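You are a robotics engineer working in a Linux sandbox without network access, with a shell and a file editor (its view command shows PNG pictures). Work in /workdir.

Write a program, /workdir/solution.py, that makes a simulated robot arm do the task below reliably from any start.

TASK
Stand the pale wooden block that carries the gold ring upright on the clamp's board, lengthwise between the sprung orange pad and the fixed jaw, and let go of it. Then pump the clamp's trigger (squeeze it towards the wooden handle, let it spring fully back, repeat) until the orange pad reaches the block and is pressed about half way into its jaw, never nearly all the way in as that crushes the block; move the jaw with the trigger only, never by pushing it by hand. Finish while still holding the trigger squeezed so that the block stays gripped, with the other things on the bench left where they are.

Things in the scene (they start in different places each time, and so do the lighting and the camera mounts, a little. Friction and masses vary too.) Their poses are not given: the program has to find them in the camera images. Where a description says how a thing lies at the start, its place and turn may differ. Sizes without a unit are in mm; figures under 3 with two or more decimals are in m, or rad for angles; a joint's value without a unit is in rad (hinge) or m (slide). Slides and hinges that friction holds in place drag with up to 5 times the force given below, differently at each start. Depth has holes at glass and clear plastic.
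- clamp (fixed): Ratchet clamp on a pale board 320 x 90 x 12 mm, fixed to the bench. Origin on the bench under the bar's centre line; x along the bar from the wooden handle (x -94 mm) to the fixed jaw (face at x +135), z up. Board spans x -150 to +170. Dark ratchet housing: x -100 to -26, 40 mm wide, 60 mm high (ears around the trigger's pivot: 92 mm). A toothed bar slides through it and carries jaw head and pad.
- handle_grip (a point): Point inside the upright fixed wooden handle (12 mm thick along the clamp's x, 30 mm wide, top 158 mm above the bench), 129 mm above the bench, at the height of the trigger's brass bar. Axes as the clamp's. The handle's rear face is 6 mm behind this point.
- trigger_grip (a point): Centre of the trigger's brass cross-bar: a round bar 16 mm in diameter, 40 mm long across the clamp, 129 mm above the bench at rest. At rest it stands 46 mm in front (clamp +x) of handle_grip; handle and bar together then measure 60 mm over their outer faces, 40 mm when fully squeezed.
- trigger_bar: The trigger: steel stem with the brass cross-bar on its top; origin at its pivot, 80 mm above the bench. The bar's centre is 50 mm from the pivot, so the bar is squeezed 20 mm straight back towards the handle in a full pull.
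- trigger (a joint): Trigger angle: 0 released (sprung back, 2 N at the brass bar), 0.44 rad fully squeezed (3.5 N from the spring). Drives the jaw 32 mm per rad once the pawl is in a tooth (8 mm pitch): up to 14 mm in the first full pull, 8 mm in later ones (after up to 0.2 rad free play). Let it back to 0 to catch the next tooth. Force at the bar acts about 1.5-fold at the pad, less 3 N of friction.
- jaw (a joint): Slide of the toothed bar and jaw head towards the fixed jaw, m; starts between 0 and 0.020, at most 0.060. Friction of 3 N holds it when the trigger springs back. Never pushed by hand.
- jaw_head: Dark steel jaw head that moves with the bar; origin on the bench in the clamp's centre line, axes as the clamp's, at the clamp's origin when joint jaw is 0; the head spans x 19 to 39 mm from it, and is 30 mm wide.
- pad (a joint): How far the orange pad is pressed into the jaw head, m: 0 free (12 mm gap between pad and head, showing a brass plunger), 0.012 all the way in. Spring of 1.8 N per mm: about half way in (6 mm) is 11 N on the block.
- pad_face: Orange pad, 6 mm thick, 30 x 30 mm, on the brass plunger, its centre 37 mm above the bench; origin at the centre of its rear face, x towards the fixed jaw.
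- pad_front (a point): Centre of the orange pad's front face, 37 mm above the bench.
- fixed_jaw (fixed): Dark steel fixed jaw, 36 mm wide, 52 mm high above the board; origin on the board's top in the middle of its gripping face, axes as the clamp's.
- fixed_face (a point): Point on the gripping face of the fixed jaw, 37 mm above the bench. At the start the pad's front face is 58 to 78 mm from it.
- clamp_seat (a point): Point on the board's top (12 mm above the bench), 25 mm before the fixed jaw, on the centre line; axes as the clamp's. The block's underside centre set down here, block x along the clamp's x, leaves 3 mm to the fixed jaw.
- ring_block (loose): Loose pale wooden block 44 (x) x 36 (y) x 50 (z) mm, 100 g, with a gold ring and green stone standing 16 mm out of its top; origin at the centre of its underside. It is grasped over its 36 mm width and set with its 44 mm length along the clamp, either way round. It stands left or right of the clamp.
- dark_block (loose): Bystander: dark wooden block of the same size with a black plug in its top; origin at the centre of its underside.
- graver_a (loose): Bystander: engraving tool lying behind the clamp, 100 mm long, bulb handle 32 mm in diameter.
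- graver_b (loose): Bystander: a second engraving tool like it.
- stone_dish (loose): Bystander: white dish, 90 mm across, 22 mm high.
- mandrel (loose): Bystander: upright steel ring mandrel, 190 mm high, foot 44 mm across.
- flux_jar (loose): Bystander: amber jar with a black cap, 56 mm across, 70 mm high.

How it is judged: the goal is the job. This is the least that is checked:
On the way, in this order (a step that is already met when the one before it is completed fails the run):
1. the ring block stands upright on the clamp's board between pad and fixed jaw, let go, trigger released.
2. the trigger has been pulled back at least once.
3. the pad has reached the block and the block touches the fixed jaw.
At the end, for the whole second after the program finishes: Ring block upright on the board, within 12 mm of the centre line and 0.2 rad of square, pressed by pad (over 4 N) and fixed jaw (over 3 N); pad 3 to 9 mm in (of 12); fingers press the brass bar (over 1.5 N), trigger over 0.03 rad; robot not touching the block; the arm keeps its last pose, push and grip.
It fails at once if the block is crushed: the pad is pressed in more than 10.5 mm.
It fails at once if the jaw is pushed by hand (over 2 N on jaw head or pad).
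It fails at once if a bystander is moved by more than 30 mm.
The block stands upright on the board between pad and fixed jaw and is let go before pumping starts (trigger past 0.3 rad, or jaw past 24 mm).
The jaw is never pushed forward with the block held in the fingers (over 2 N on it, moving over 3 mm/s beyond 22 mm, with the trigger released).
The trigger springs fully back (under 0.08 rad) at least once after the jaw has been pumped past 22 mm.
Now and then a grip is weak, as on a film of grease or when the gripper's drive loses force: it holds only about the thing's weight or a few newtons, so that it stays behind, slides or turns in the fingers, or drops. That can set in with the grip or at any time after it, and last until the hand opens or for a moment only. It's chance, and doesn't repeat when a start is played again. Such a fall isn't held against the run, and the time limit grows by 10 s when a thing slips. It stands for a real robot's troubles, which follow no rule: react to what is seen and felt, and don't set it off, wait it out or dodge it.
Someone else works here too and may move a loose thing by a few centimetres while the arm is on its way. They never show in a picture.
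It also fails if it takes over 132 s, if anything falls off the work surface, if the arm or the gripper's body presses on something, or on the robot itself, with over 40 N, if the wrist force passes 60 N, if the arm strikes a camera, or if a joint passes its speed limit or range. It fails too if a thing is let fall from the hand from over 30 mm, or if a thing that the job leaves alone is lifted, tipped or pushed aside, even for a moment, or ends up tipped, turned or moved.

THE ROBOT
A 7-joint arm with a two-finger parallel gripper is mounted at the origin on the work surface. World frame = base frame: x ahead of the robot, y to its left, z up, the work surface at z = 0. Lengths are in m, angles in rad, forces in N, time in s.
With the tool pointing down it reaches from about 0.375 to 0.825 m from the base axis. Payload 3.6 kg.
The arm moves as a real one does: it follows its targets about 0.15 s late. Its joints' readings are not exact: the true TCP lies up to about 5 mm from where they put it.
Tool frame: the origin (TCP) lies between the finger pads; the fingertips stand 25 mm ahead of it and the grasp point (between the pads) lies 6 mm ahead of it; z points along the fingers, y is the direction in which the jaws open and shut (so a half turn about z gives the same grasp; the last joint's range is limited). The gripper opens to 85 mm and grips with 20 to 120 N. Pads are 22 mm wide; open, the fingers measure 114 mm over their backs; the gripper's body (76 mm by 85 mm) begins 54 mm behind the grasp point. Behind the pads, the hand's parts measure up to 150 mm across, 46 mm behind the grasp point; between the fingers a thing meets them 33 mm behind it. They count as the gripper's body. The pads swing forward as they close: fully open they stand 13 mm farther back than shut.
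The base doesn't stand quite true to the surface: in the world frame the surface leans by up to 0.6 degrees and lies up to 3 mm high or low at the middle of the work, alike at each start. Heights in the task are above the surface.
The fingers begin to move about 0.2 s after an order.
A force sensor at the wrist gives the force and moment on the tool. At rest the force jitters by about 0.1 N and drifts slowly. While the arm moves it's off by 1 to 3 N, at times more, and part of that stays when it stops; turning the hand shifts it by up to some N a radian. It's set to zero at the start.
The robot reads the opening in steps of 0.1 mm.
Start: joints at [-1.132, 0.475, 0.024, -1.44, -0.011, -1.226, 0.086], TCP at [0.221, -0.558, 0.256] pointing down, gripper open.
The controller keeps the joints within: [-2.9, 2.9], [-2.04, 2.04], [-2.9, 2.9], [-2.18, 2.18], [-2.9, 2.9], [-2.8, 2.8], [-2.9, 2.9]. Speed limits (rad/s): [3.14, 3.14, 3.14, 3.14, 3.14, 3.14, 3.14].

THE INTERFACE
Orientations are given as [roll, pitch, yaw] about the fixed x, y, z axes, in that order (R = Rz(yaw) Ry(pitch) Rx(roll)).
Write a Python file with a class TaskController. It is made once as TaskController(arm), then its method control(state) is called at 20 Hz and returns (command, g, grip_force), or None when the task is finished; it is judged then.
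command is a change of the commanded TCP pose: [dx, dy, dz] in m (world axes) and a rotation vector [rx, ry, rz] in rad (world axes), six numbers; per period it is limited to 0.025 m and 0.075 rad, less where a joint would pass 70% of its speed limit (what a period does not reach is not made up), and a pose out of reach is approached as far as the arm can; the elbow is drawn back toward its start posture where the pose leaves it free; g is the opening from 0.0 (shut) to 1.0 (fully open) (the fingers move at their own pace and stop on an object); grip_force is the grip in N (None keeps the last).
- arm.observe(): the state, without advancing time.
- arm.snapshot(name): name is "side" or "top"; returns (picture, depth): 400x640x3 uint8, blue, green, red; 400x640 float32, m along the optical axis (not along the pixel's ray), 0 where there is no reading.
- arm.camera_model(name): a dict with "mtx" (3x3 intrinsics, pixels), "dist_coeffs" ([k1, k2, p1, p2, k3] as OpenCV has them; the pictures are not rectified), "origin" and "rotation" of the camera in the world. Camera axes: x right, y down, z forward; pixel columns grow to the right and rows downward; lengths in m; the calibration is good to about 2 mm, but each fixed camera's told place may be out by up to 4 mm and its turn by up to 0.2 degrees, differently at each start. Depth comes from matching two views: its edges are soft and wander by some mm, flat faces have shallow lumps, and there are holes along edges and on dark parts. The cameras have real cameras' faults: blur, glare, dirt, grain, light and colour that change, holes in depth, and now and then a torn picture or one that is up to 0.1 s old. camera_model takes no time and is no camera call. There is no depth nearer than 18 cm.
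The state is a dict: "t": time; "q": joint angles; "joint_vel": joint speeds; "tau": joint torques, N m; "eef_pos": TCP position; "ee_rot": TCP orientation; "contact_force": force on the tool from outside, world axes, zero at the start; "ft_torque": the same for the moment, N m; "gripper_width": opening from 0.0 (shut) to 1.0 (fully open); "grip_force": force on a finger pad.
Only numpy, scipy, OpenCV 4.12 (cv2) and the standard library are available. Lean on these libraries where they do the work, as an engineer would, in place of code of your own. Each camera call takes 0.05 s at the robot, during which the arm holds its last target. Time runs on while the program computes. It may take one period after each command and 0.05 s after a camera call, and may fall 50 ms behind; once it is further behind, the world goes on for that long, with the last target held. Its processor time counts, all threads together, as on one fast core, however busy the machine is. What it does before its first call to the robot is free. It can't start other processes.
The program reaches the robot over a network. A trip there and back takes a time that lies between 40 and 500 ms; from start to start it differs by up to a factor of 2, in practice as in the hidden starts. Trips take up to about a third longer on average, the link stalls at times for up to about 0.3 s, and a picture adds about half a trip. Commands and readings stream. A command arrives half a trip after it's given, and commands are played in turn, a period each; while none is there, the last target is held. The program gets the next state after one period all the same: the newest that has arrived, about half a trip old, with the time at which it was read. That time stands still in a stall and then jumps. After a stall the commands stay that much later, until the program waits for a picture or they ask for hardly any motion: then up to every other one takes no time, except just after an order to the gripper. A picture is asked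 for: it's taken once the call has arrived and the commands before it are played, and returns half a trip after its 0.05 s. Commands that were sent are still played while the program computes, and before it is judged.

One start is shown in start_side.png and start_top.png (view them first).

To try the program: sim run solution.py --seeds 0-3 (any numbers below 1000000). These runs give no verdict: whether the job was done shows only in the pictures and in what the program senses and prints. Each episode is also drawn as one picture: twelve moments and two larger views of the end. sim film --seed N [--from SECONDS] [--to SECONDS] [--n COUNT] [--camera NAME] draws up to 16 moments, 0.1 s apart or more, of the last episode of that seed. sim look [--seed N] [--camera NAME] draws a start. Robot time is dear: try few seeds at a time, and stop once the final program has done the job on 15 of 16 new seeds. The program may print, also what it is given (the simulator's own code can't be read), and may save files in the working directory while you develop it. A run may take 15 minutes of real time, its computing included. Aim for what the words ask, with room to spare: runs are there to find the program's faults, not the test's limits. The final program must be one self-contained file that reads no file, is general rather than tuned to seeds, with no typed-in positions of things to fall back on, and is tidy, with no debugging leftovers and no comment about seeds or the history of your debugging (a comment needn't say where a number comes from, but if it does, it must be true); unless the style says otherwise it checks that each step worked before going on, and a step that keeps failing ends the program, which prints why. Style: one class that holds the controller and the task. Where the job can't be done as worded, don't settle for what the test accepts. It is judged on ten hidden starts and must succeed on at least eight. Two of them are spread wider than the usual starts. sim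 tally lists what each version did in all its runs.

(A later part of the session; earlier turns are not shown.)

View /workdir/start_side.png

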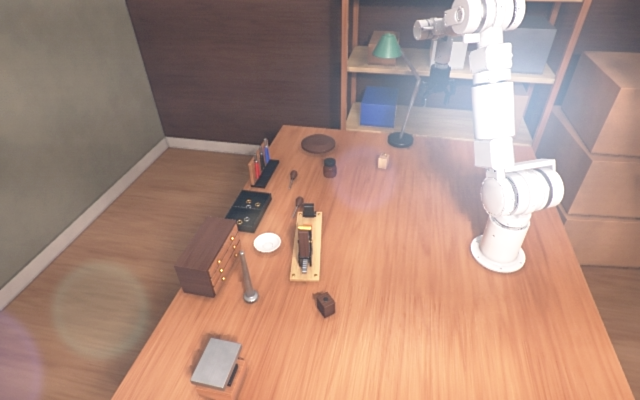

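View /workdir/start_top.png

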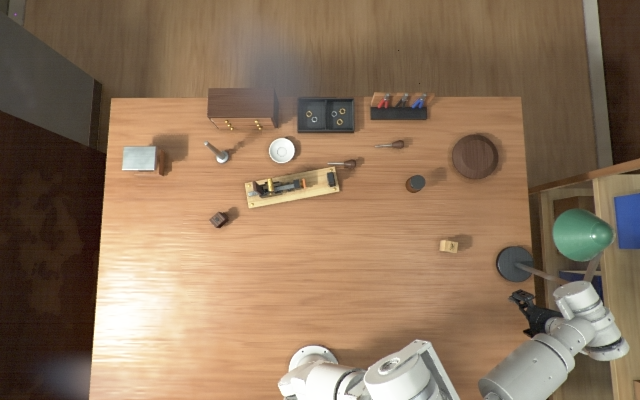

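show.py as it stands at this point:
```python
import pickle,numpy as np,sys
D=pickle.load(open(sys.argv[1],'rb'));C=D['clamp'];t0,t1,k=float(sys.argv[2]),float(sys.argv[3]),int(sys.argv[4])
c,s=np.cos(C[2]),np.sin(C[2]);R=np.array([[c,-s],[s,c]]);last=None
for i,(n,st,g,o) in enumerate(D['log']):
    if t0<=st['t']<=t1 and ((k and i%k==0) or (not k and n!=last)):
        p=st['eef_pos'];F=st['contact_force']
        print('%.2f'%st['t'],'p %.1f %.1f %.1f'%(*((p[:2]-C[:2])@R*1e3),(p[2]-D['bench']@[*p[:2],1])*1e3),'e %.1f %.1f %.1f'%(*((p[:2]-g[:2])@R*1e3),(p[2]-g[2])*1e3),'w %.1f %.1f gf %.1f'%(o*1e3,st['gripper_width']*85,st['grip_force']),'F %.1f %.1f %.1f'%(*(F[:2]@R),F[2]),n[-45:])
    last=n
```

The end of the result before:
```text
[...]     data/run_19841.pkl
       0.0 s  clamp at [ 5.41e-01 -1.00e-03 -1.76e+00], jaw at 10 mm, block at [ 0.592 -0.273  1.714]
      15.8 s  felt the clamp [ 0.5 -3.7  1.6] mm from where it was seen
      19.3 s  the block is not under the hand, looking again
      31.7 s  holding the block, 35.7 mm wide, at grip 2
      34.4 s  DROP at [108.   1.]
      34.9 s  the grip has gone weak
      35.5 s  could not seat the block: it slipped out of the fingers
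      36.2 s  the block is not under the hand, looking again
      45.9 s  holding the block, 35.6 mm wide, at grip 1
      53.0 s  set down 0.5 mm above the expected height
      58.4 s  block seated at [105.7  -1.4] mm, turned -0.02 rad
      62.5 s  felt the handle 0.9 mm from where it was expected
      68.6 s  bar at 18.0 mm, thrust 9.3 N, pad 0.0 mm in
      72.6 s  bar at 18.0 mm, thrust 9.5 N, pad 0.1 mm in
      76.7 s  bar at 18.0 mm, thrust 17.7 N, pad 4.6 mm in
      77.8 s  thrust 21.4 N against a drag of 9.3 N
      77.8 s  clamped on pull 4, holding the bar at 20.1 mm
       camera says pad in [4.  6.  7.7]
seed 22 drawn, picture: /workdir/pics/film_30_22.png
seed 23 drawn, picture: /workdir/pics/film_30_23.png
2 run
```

```bash
cd /workdir; sim film --seed 21 --from 38.9 --to 40.0 --n 12; python3 -c "
import pickle,cv2,numpy as np
ims=[]
for f in (17403,17402):
    S=pickle.load(open(f'data/run_{f}.pkl','rb'))['snaps']
    ims.append(np.hstack([cv2.resize(S[-2][2][0][180:300,240:420],None,fx=5,fy=5,interpolation=2),cv2.resize(S[-1][2][0][160:280,270:450],None,fx=5,fy=5,interpolation=2)]))
cv2.imwrite('z1.png',np.vstack(ims))"; python3 show.py data/run_17402.pkl 38.8 40.5 2;python3 show.py data/run_17403.pkl 32 38 4; ls -t pics | head -1
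```

View /workdir/z1.png

```text
picture: /workdir/pics/part_1_21.png
38.83 p -121.6 -118.6 96.7 e -129.9 1.4 1.9 w 0.0 35.6 gf 22.6 F 0.8 0.6 -0.5 attempt/seat_block/carry_block/move
38.94 p -101.5 -119.2 96.2 e -127.7 0.8 1.4 w 0.0 35.6 gf 22.6 F 1.0 -0.2 -1.4 attempt/seat_block/carry_block/move
39.05 p -82.2 -119.8 95.8 e -126.4 0.2 1.1 w 0.0 35.6 gf 22.5 F -0.3 -0.3 -0.9 attempt/seat_block/carry_block/move
39.15 p -64.6 -120.0 95.8 e -126.9 0.0 1.0 w 0.0 35.6 gf 22.5 F 0.0 -0.6 -1.2 attempt/seat_block/carry_block/move
39.22 p -52.6 -119.9 95.8 e -131.6 0.1 -0.3 w 0.0 35.6 gf 22.5 F 0.8 0.4 -1.0 attempt/seat_block/carry_block/move
39.33 p -31.6 -119.7 95.9 e -123.2 0.3 -5.5 w 0.0 46.2 gf 0.0 F 0.3 -0.8 -0.0 attempt/seat_block/carry_block/move
39.38 p -22.5 -119.6 95.9 e -122.9 -0.3 -14.0 w 0.0 50.8 gf 0.0 F 0.6 0.2 -1.1 attempt/seat_block/carry_block/move
39.52 p 3.2 -119.4 96.0 e -101.9 -4.6 -22.8 w 0.0 51.0 gf 0.0 F 0.8 0.5 -0.3 attempt/seat_block/carry_block/move
39.65 p 26.0 -119.2 96.0 e -80.0 -12.8 -31.4 w 0.0 51.0 gf 0.0 F 1.2 1.3 1.2 attempt/seat_block/carry_block/move
39.72 p 38.0 -119.2 96.0 e -68.0 -25.2 -36.9 w 0.0 42.7 gf 0.0 F 0.6 0.9 0.0 attempt/seat_block/carry_block/move
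39.85 p 61.9 -119.2 96.3 e -44.1 -33.0 -38.0 w 50.0 22.9 gf 0.0 F 0.6 0.3 -0.1 attempt/back_off/wait
39.95 p 79.0 -118.8 98.5 e -27.0 -32.6 -35.8 w 50.0 7.9 gf 0.0 F 0.6 0.6 -0.2 attempt/back_off/wait
40.05 p 92.6 -118.9 103.9 e -13.4 -32.7 -30.4 w 50.0 0.0 gf 0.0 F 1.0 0.7 0.1 attempt/back_off/wait
40.13 p 100.1 -120.6 109.4 e -5.9 -34.4 -24.9 w 50.0 0.0 gf 0.0 F 1.7 -0.7 0.0 attempt/back_off/wait
40.25 p 104.8 -114.7 119.4 e -1.2 -28.5 -15.9 w 50.0 0.0 gf 0.0 F 1.1 -0.7 0.1 attempt/back_off/move
40.35 p 105.4 -105.2 127.6 e -0.5 -19.0 -11.7 w 50.0 0.0 gf 0.0 F 1.1 -0.0 -0.3 attempt/back_off/move
40.44 p 105.2 -93.6 133.9 e -0.8 -7.4 -9.5 w 50.0 0.0 gf 0.0 F 0.9 0.1 0.7 attempt/back_off/move
32.11 p -382.9 55.7 43.5 e -0.4 0.4 -0.3 w 0.0 35.6 gf 22.7 F 0.5 -1.4 0.4 attempt/seat_block/carry_block/move
32.30 p -382.7 55.3 43.4 e -0.2 0.1 -11.6 w 0.0 35.6 gf 22.7 F 0.5 -1.4 0.5 attempt/seat_block/carry_block/move
32.49 p -382.7 55.1 43.4 e -0.2 -0.1 -27.6 w 0.0 35.6 gf 22.7 F 0.5 -1.4 0.4 attempt/seat_block/carry_block/move
32.70 p -382.6 54.8 43.5 e -0.1 -0.5 -43.5 w 0.0 35.6 gf 22.6 F 0.5 -1.9 -1.3 attempt/seat_block/carry_block/move
32.92 p -382.2 54.3 52.1 e 0.3 -0.9 -42.9 w 0.0 35.4 gf 28.3 F 0.2 -1.7 -1.2 attempt/seat_block/carry_block/move
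33.11 p -381.4 52.8 66.4 e 1.1 3.5 -28.6 w 0.0 35.4 gf 28.3 F 0.5 -2.1 -1.0 attempt/seat_block/carry_block/move
33.31 p -382.2 54.2 82.9 e 0.3 26.9 -12.1 w 0.0 35.5 gf 28.3 F 0.6 -1.8 -0.7 attempt/seat_block/carry_block/move
33.52 p -382.5 54.8 93.8 e -0.0 62.5 -1.4 w 0.0 35.5 gf 28.3 F 0.8 -1.7 -1.1 attempt/seat_block/carry_block/move
33.72 p -382.2 53.6 96.4 e 0.2 97.3 1.1 w 0.0 35.4 gf 28.3 F 0.9 -1.3 -0.7 attempt/seat_block/carry_block/move
33.91 p -378.9 37.1 95.9 e 3.5 116.9 0.7 w 0.0 35.5 gf 28.3 F 0.7 -0.3 -1.0 attempt/seat_block/carry_block/move
34.11 p -380.0 5.2 96.1 e -5.6 112.8 0.8 w 0.0 35.5 gf 28.3 F 0.1 0.4 -1.4 attempt/seat_block/carry_block/move
34.11 p -380.0 5.2 96.1 e -29.7 124.7 0.7 w 0.0 35.5 gf 28.3 F 0.1 0.4 -1.4 attempt/seat_block/carry_block/move
34.49 p -381.3 -64.1 96.3 e -66.6 55.9 1.0 w 0.0 35.5 gf 28.4 F 0.1 1.4 -1.5 attempt/seat_block/carry_block/move
34.71 p -381.3 -90.0 96.2 e -102.6 30.0 0.9 w 0.0 35.5 gf 28.4 F 0.2 1.3 -0.5 attempt/seat_block/carry_block/move
34.92 p -366.8 -112.9 96.3 e -124.1 7.1 0.9 w 0.0 35.5 gf 28.4 F 0.0 -0.4 -0.4 attempt/seat_block/carry_block/move
35.12 p -337.1 -119.6 95.9 e -130.3 0.4 0.6 w 0.0 35.5 gf 28.4 F -0.9 0.8 -0.0 attempt/seat_block/carry_block/move
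35.30 p -303.9 -120.1 95.7 e -133.2 -0.1 0.3 w 0.0 35.5 gf 28.4 F -0.4 1.6 -0.5 attempt/seat_block/carry_block/move
35.52 p -265.0 -120.0 95.7 e -130.2 -0.0 0.3 w 0.0 35.5 gf 28.4 F -0.8 0.8 -0.9 attempt/seat_block/carry_block/move
35.71 p -230.3 -119.9 95.7 e -131.6 0.1 0.4 w 0.0 35.5 gf 28.4 F -0.8 2.0 -0.9 attempt/seat_block/carry_block/move
35.92 p -192.5 -119.7 95.8 e -129.8 0.3 0.4 w 0.0 35.5 gf 28.4 F -0.4 1.8 -0.9 attempt/seat_block/carry_block/move
36.12 p -156.5 -119.7 95.8 e -129.7 0.3 0.5 w 0.0 35.5 gf 28.4 F 0.3 0.9 -1.3 attempt/seat_block/carry_block/move
36.29 p -125.0 -119.7 95.8 e -134.3 0.3 0.4 w 0.0 35.5 gf 28.4 F -0.8 2.8 -0.8 attempt/seat_block/carry_block/move
36.52 p -84.5 -120.1 95.8 e -129.7 -0.1 0.4 w 0.0 35.5 gf 28.4 F 0.4 1.5 -1.3 attempt/seat_block/carry_block/move
36.70 p -51.3 -121.6 96.3 e -131.1 -1.6 -0.5 w 0.0 35.9 gf 1.6 F 0.4 0.7 -1.4 attempt/seat_block/carry_block/move
36.89 p -16.1 -121.5 97.2 e -116.8 -1.8 -14.4 w 0.0 51.0 gf 0.0 F -0.7 1.9 -0.2 attempt/seat_block/carry_block/move
37.11 p 22.8 -121.7 97.3 e -83.2 -13.2 -33.7 w 0.0 49.6 gf 0.0 F -0.7 1.8 0.3 attempt/seat_block/carry_block/move
37.31 p 58.5 -121.8 97.4 e -47.5 -24.9 -39.8 w 50.0 20.3 gf 0.0 F -0.1 1.9 0.1 attempt/back_off/wait
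37.52 p 91.7 -123.1 103.4 e -14.3 -26.3 -33.7 w 50.0 0.0 gf 0.0 F -0.9 2.4 -0.6 attempt/back_off/wait
37.72 p 103.8 -117.4 118.7 e -2.2 -20.5 -21.4 w 50.0 0.0 gf 0.0 F -0.2 1.6 -0.1 attempt/back_off/move
37.89 p 107.4 -103.1 133.5 e 1.4 -6.2 -13.6 w 50.0 0.0 gf 0.0 F -1.0 2.1 0.5 attempt/back_off/move
part_1_21.png
```

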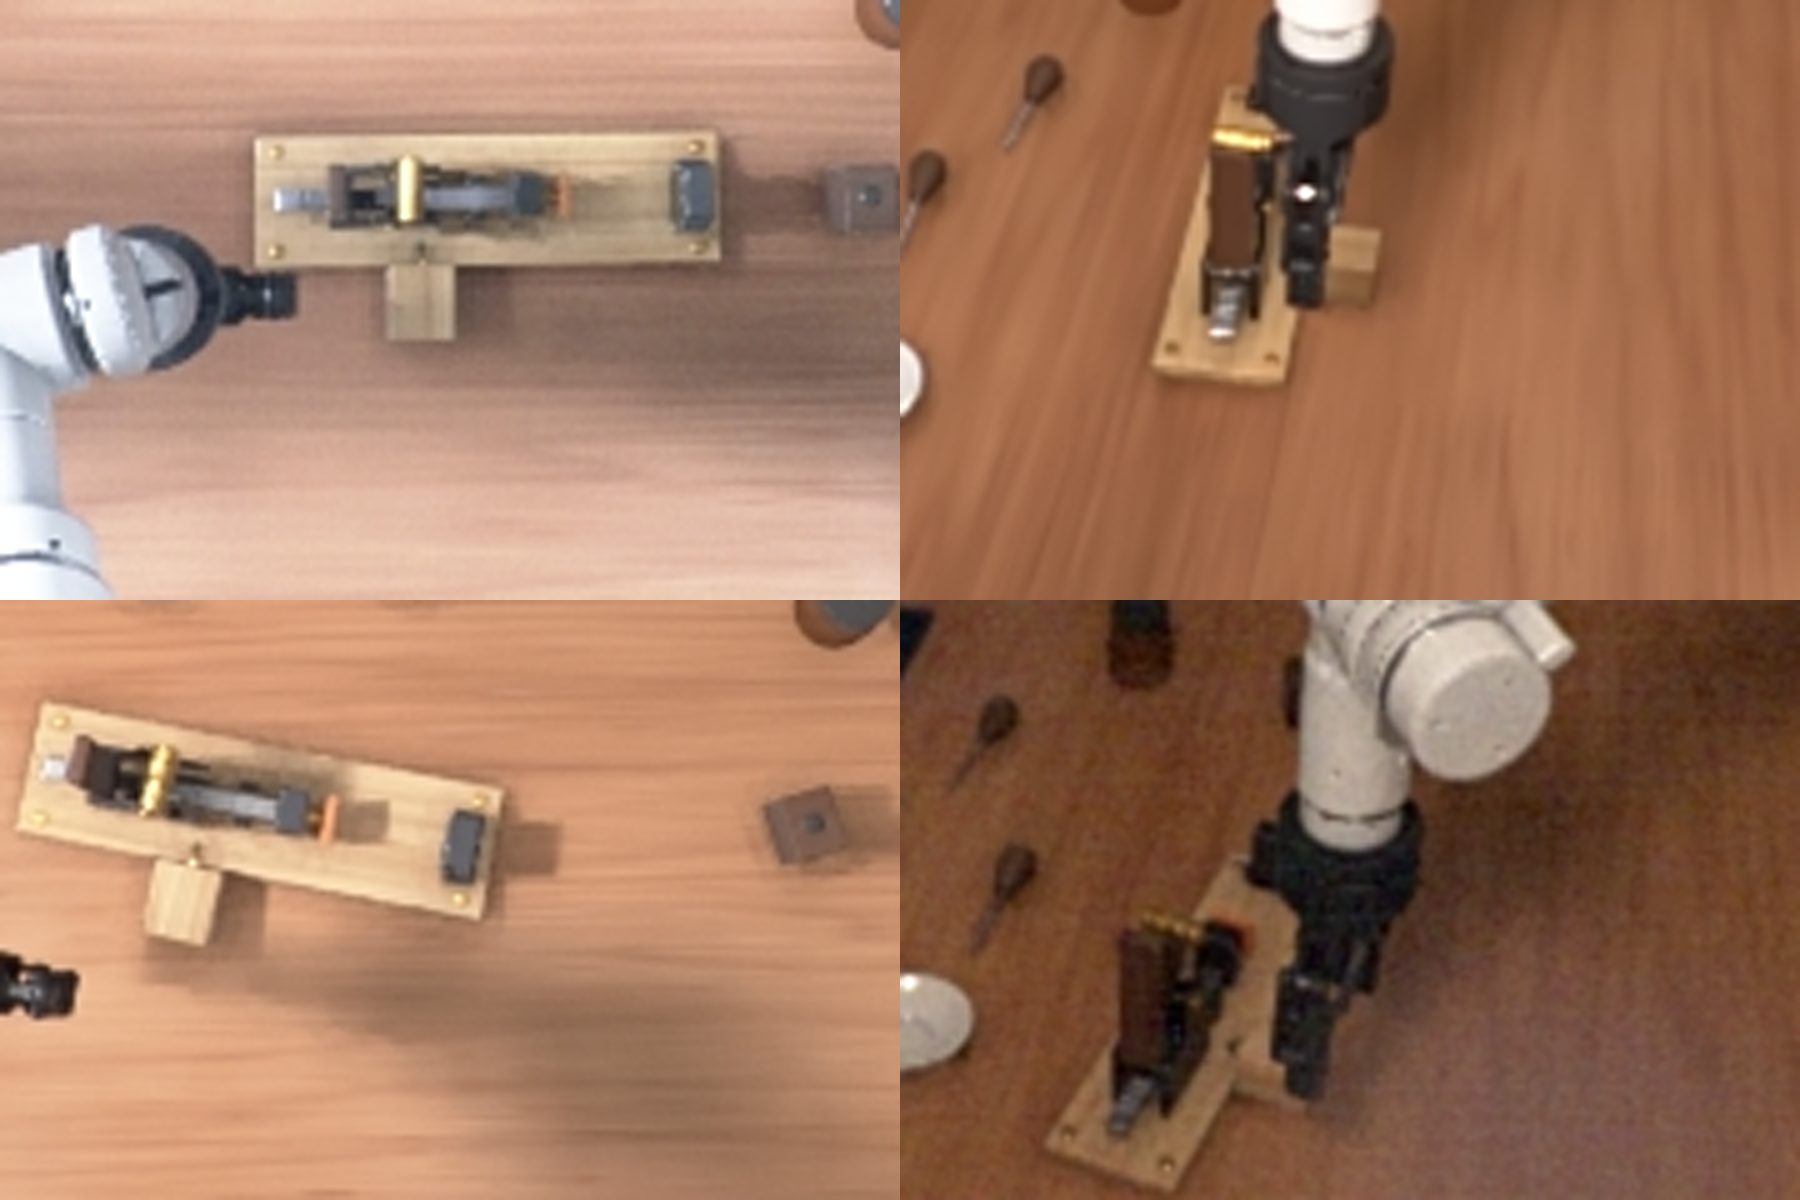

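```bash
cd /workdir; sim film --seed 21 --from 39.1 --to 40.0 --n 10; python3 -c "
import cv2,glob,os
f=max(glob.glob('pics/*'),key=os.path.getmtime);a=cv2.imread(f);print(a.shape)"
```

View /workdir/pics/part_1_21.png

```text
picture: /workdir/pics/part_2_21.png
(675, 1200, 3)
```

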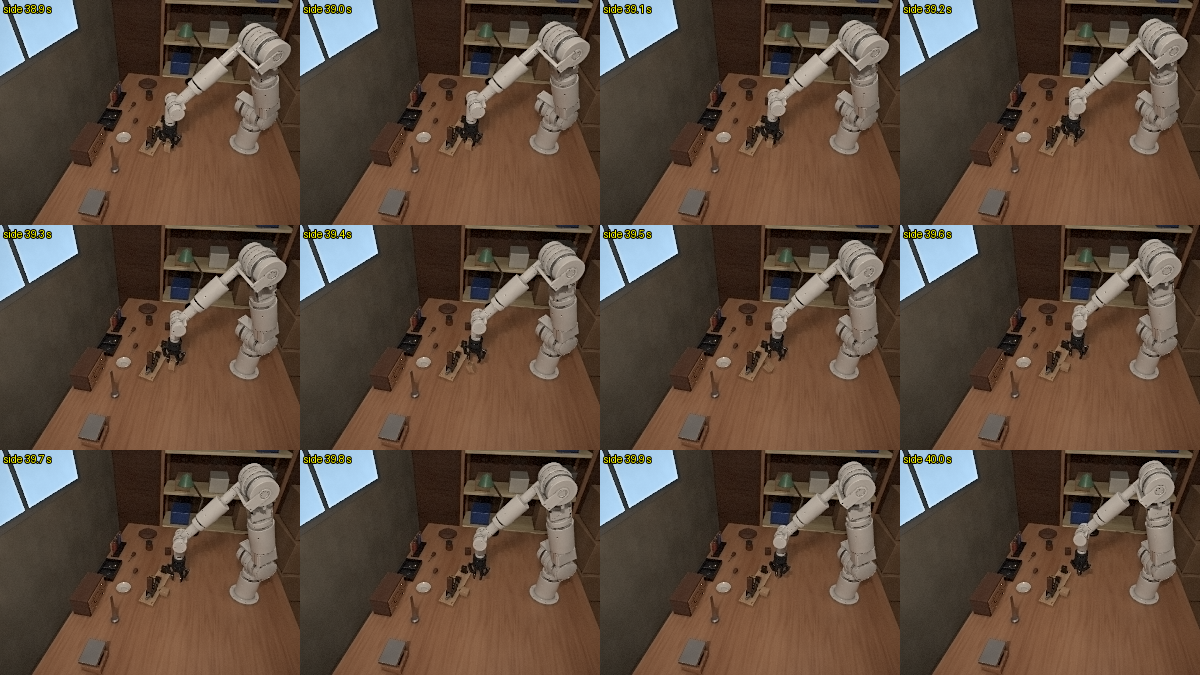

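```bash
cd /workdir; mv data/run_* data/old; cat > drop.py <<'E'

_B2=TaskController
class TaskController(_B2):
    left=None; drops=0
    def control(s,st):
        r=super().control(st)
        if r is None: return r
        if not s.holding and not s.left: s.left=None; s.start=None
        if s.holding and s.start is None: s.start=s.goal[:2].copy()
        if s.left is None and s.holding and s.drops<N and s.log[-1][0].count('carry_block') and np.linalg.norm(s.goal[:2]-s.start)>DIST[s.drops]: s.left=10; s.drops+=1; s.say('DROP at %s'%(s.to_local(s.clamp,s.goal)*1e3).round())
        if s.left: s.left-=1; return r[0],(.0362 if s.left>3 else 0)/.085,r[2]
        return r
    def take_trigger(s):
        yield
    def pump(s):
        yield
E
(cat solution.py devtail.py drop.py; echo "N=3;DIST=[.08,.1,.12]") > devA.py; sim run devA.py --seeds 0,6,7 | grep -v "not under"
```

```text
seed 0: ran (91.98 s, 2.59 s of it while the program computed)
  peaks (forces smoothed over 0.04 s; joint_speed as a share of its limit): {'wrist_N': 24.13, 'joint_speed': 0.4}
  printed:
    data/run_22574.pkl
       0.0 s  clamp at [ 0.61  -0.099 -1.815], jaw at 19 mm, block at [0.504 0.406 0.984]
      19.0 s  felt the clamp [ 4.9 -3.6  0.7] mm from where it was seen
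      34.9 s  holding the block, 35.5 mm wide, at grip 2
      35.8 s  the grip has gone weak
      36.4 s  DROP at [-385. -212.]
      37.5 s  could not seat the block: it slipped out of the fingers
      55.1 s  holding the block, 35.6 mm wide, at grip 2
      56.8 s  DROP at [-267. -190.]
      57.5 s  the grip has gone weak
      57.9 s  could not seat the block: it slipped out of the fingers
      76.3 s  holding the block, 35.6 mm wide, at grip 2
      78.1 s  DROP at [-129. -154.]
      79.2 s  the grip has gone weak
      79.3 s  could not seat the block: it slipped out of the fingers
      86.5 s  could not seat the block: it has fallen over
      90.2 s  could not seat the block: it has fallen over
      90.2 s  giving up: failed 5 times to seat the block
seed 6: ran (71.78 s, 1.46 s of it while the program computed)
  peaks (forces smoothed over 0.04 s; joint_speed as a share of its limit): {'wrist_N': 25.56, 'joint_speed': 0.35}
  printed:
    data/run_22576.pkl
       0.0 s  clamp at [ 0.509  0.07  -1.631], jaw at 5 mm, block at [0.519 0.473 0.835]
      16.5 s  felt the clamp [ 2.4 -2.2  0.8] mm from where it was seen
      29.8 s  holding the block, 35.6 mm wide, at grip 2
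      32.9 s  DROP at [-323.  -12.]
      33.5 s  the grip has gone weak
      33.9 s  could not seat the block: it slipped out of the fingers
      46.5 s  could not seat the block: the fingers closed to 49.5 mm
      54.3 s  could not seat the block: the fingers closed to 49.5 mm
      62.2 s  could not seat the block: the fingers closed to 49.5 mm
      70.2 s  could not seat the block: the fingers closed to 49.4 mm
      70.2 s  giving up: failed 5 times to seat the block
seed 7: ran (118.39 s, 2.57 s of it while the program computed)
  peaks (forces smoothed over 0.04 s; joint_speed as a share of its limit): {'wrist_N': 21.02, 'joint_speed': 0.35}
  printed:
    data/run_22581.pkl
       0.0 s  clamp at [ 0.578  0.131 -1.705], jaw at 2 mm, block at [ 0.579 -0.429 -0.028]
      16.5 s  felt the clamp [ 2.2 -1.5  0.2] mm from where it was seen
      31.7 s  holding the block, 35.6 mm wide, at grip 2
      33.2 s  DROP at [478.  44.]
      33.8 s  the grip has gone weak
      34.1 s  could not seat the block: it slipped out of the fingers
      51.2 s  holding the block, 35.6 mm wide, at grip 2
      52.8 s  DROP at [347.  71.]
      53.4 s  the grip has gone weak
      53.7 s  could not seat the block: it slipped out of the fingers
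      70.4 s  holding the block, 35.6 mm wide, at grip 2
      70.5 s  the grip has gone weak
      71.5 s  could not seat the block: it slipped out of the fingers
      84.4 s  holding the block, 35.6 mm wide, at grip 2
      86.2 s  DROP at [199. 111.]
      86.7 s  the grip has gone weak
      87.0 s  could not seat the block: it slipped out of the fingers
     102.7 s  holding the block, 35.6 mm wide, at grip 2
     103.3 s  the grip has gone weak
     111.5 s  set down 6.4 mm above the expected height
     116.7 s  block seated at [105.9   0.5] mm, turned 0.06 rad
seed 0 drawn, picture: /workdir/pics/film_33_0.png
seed 6 drawn, picture: /workdir/pics/film_33_6.png
seed 7 drawn, picture: /workdir/pics/film_33_7.png
3 run
```

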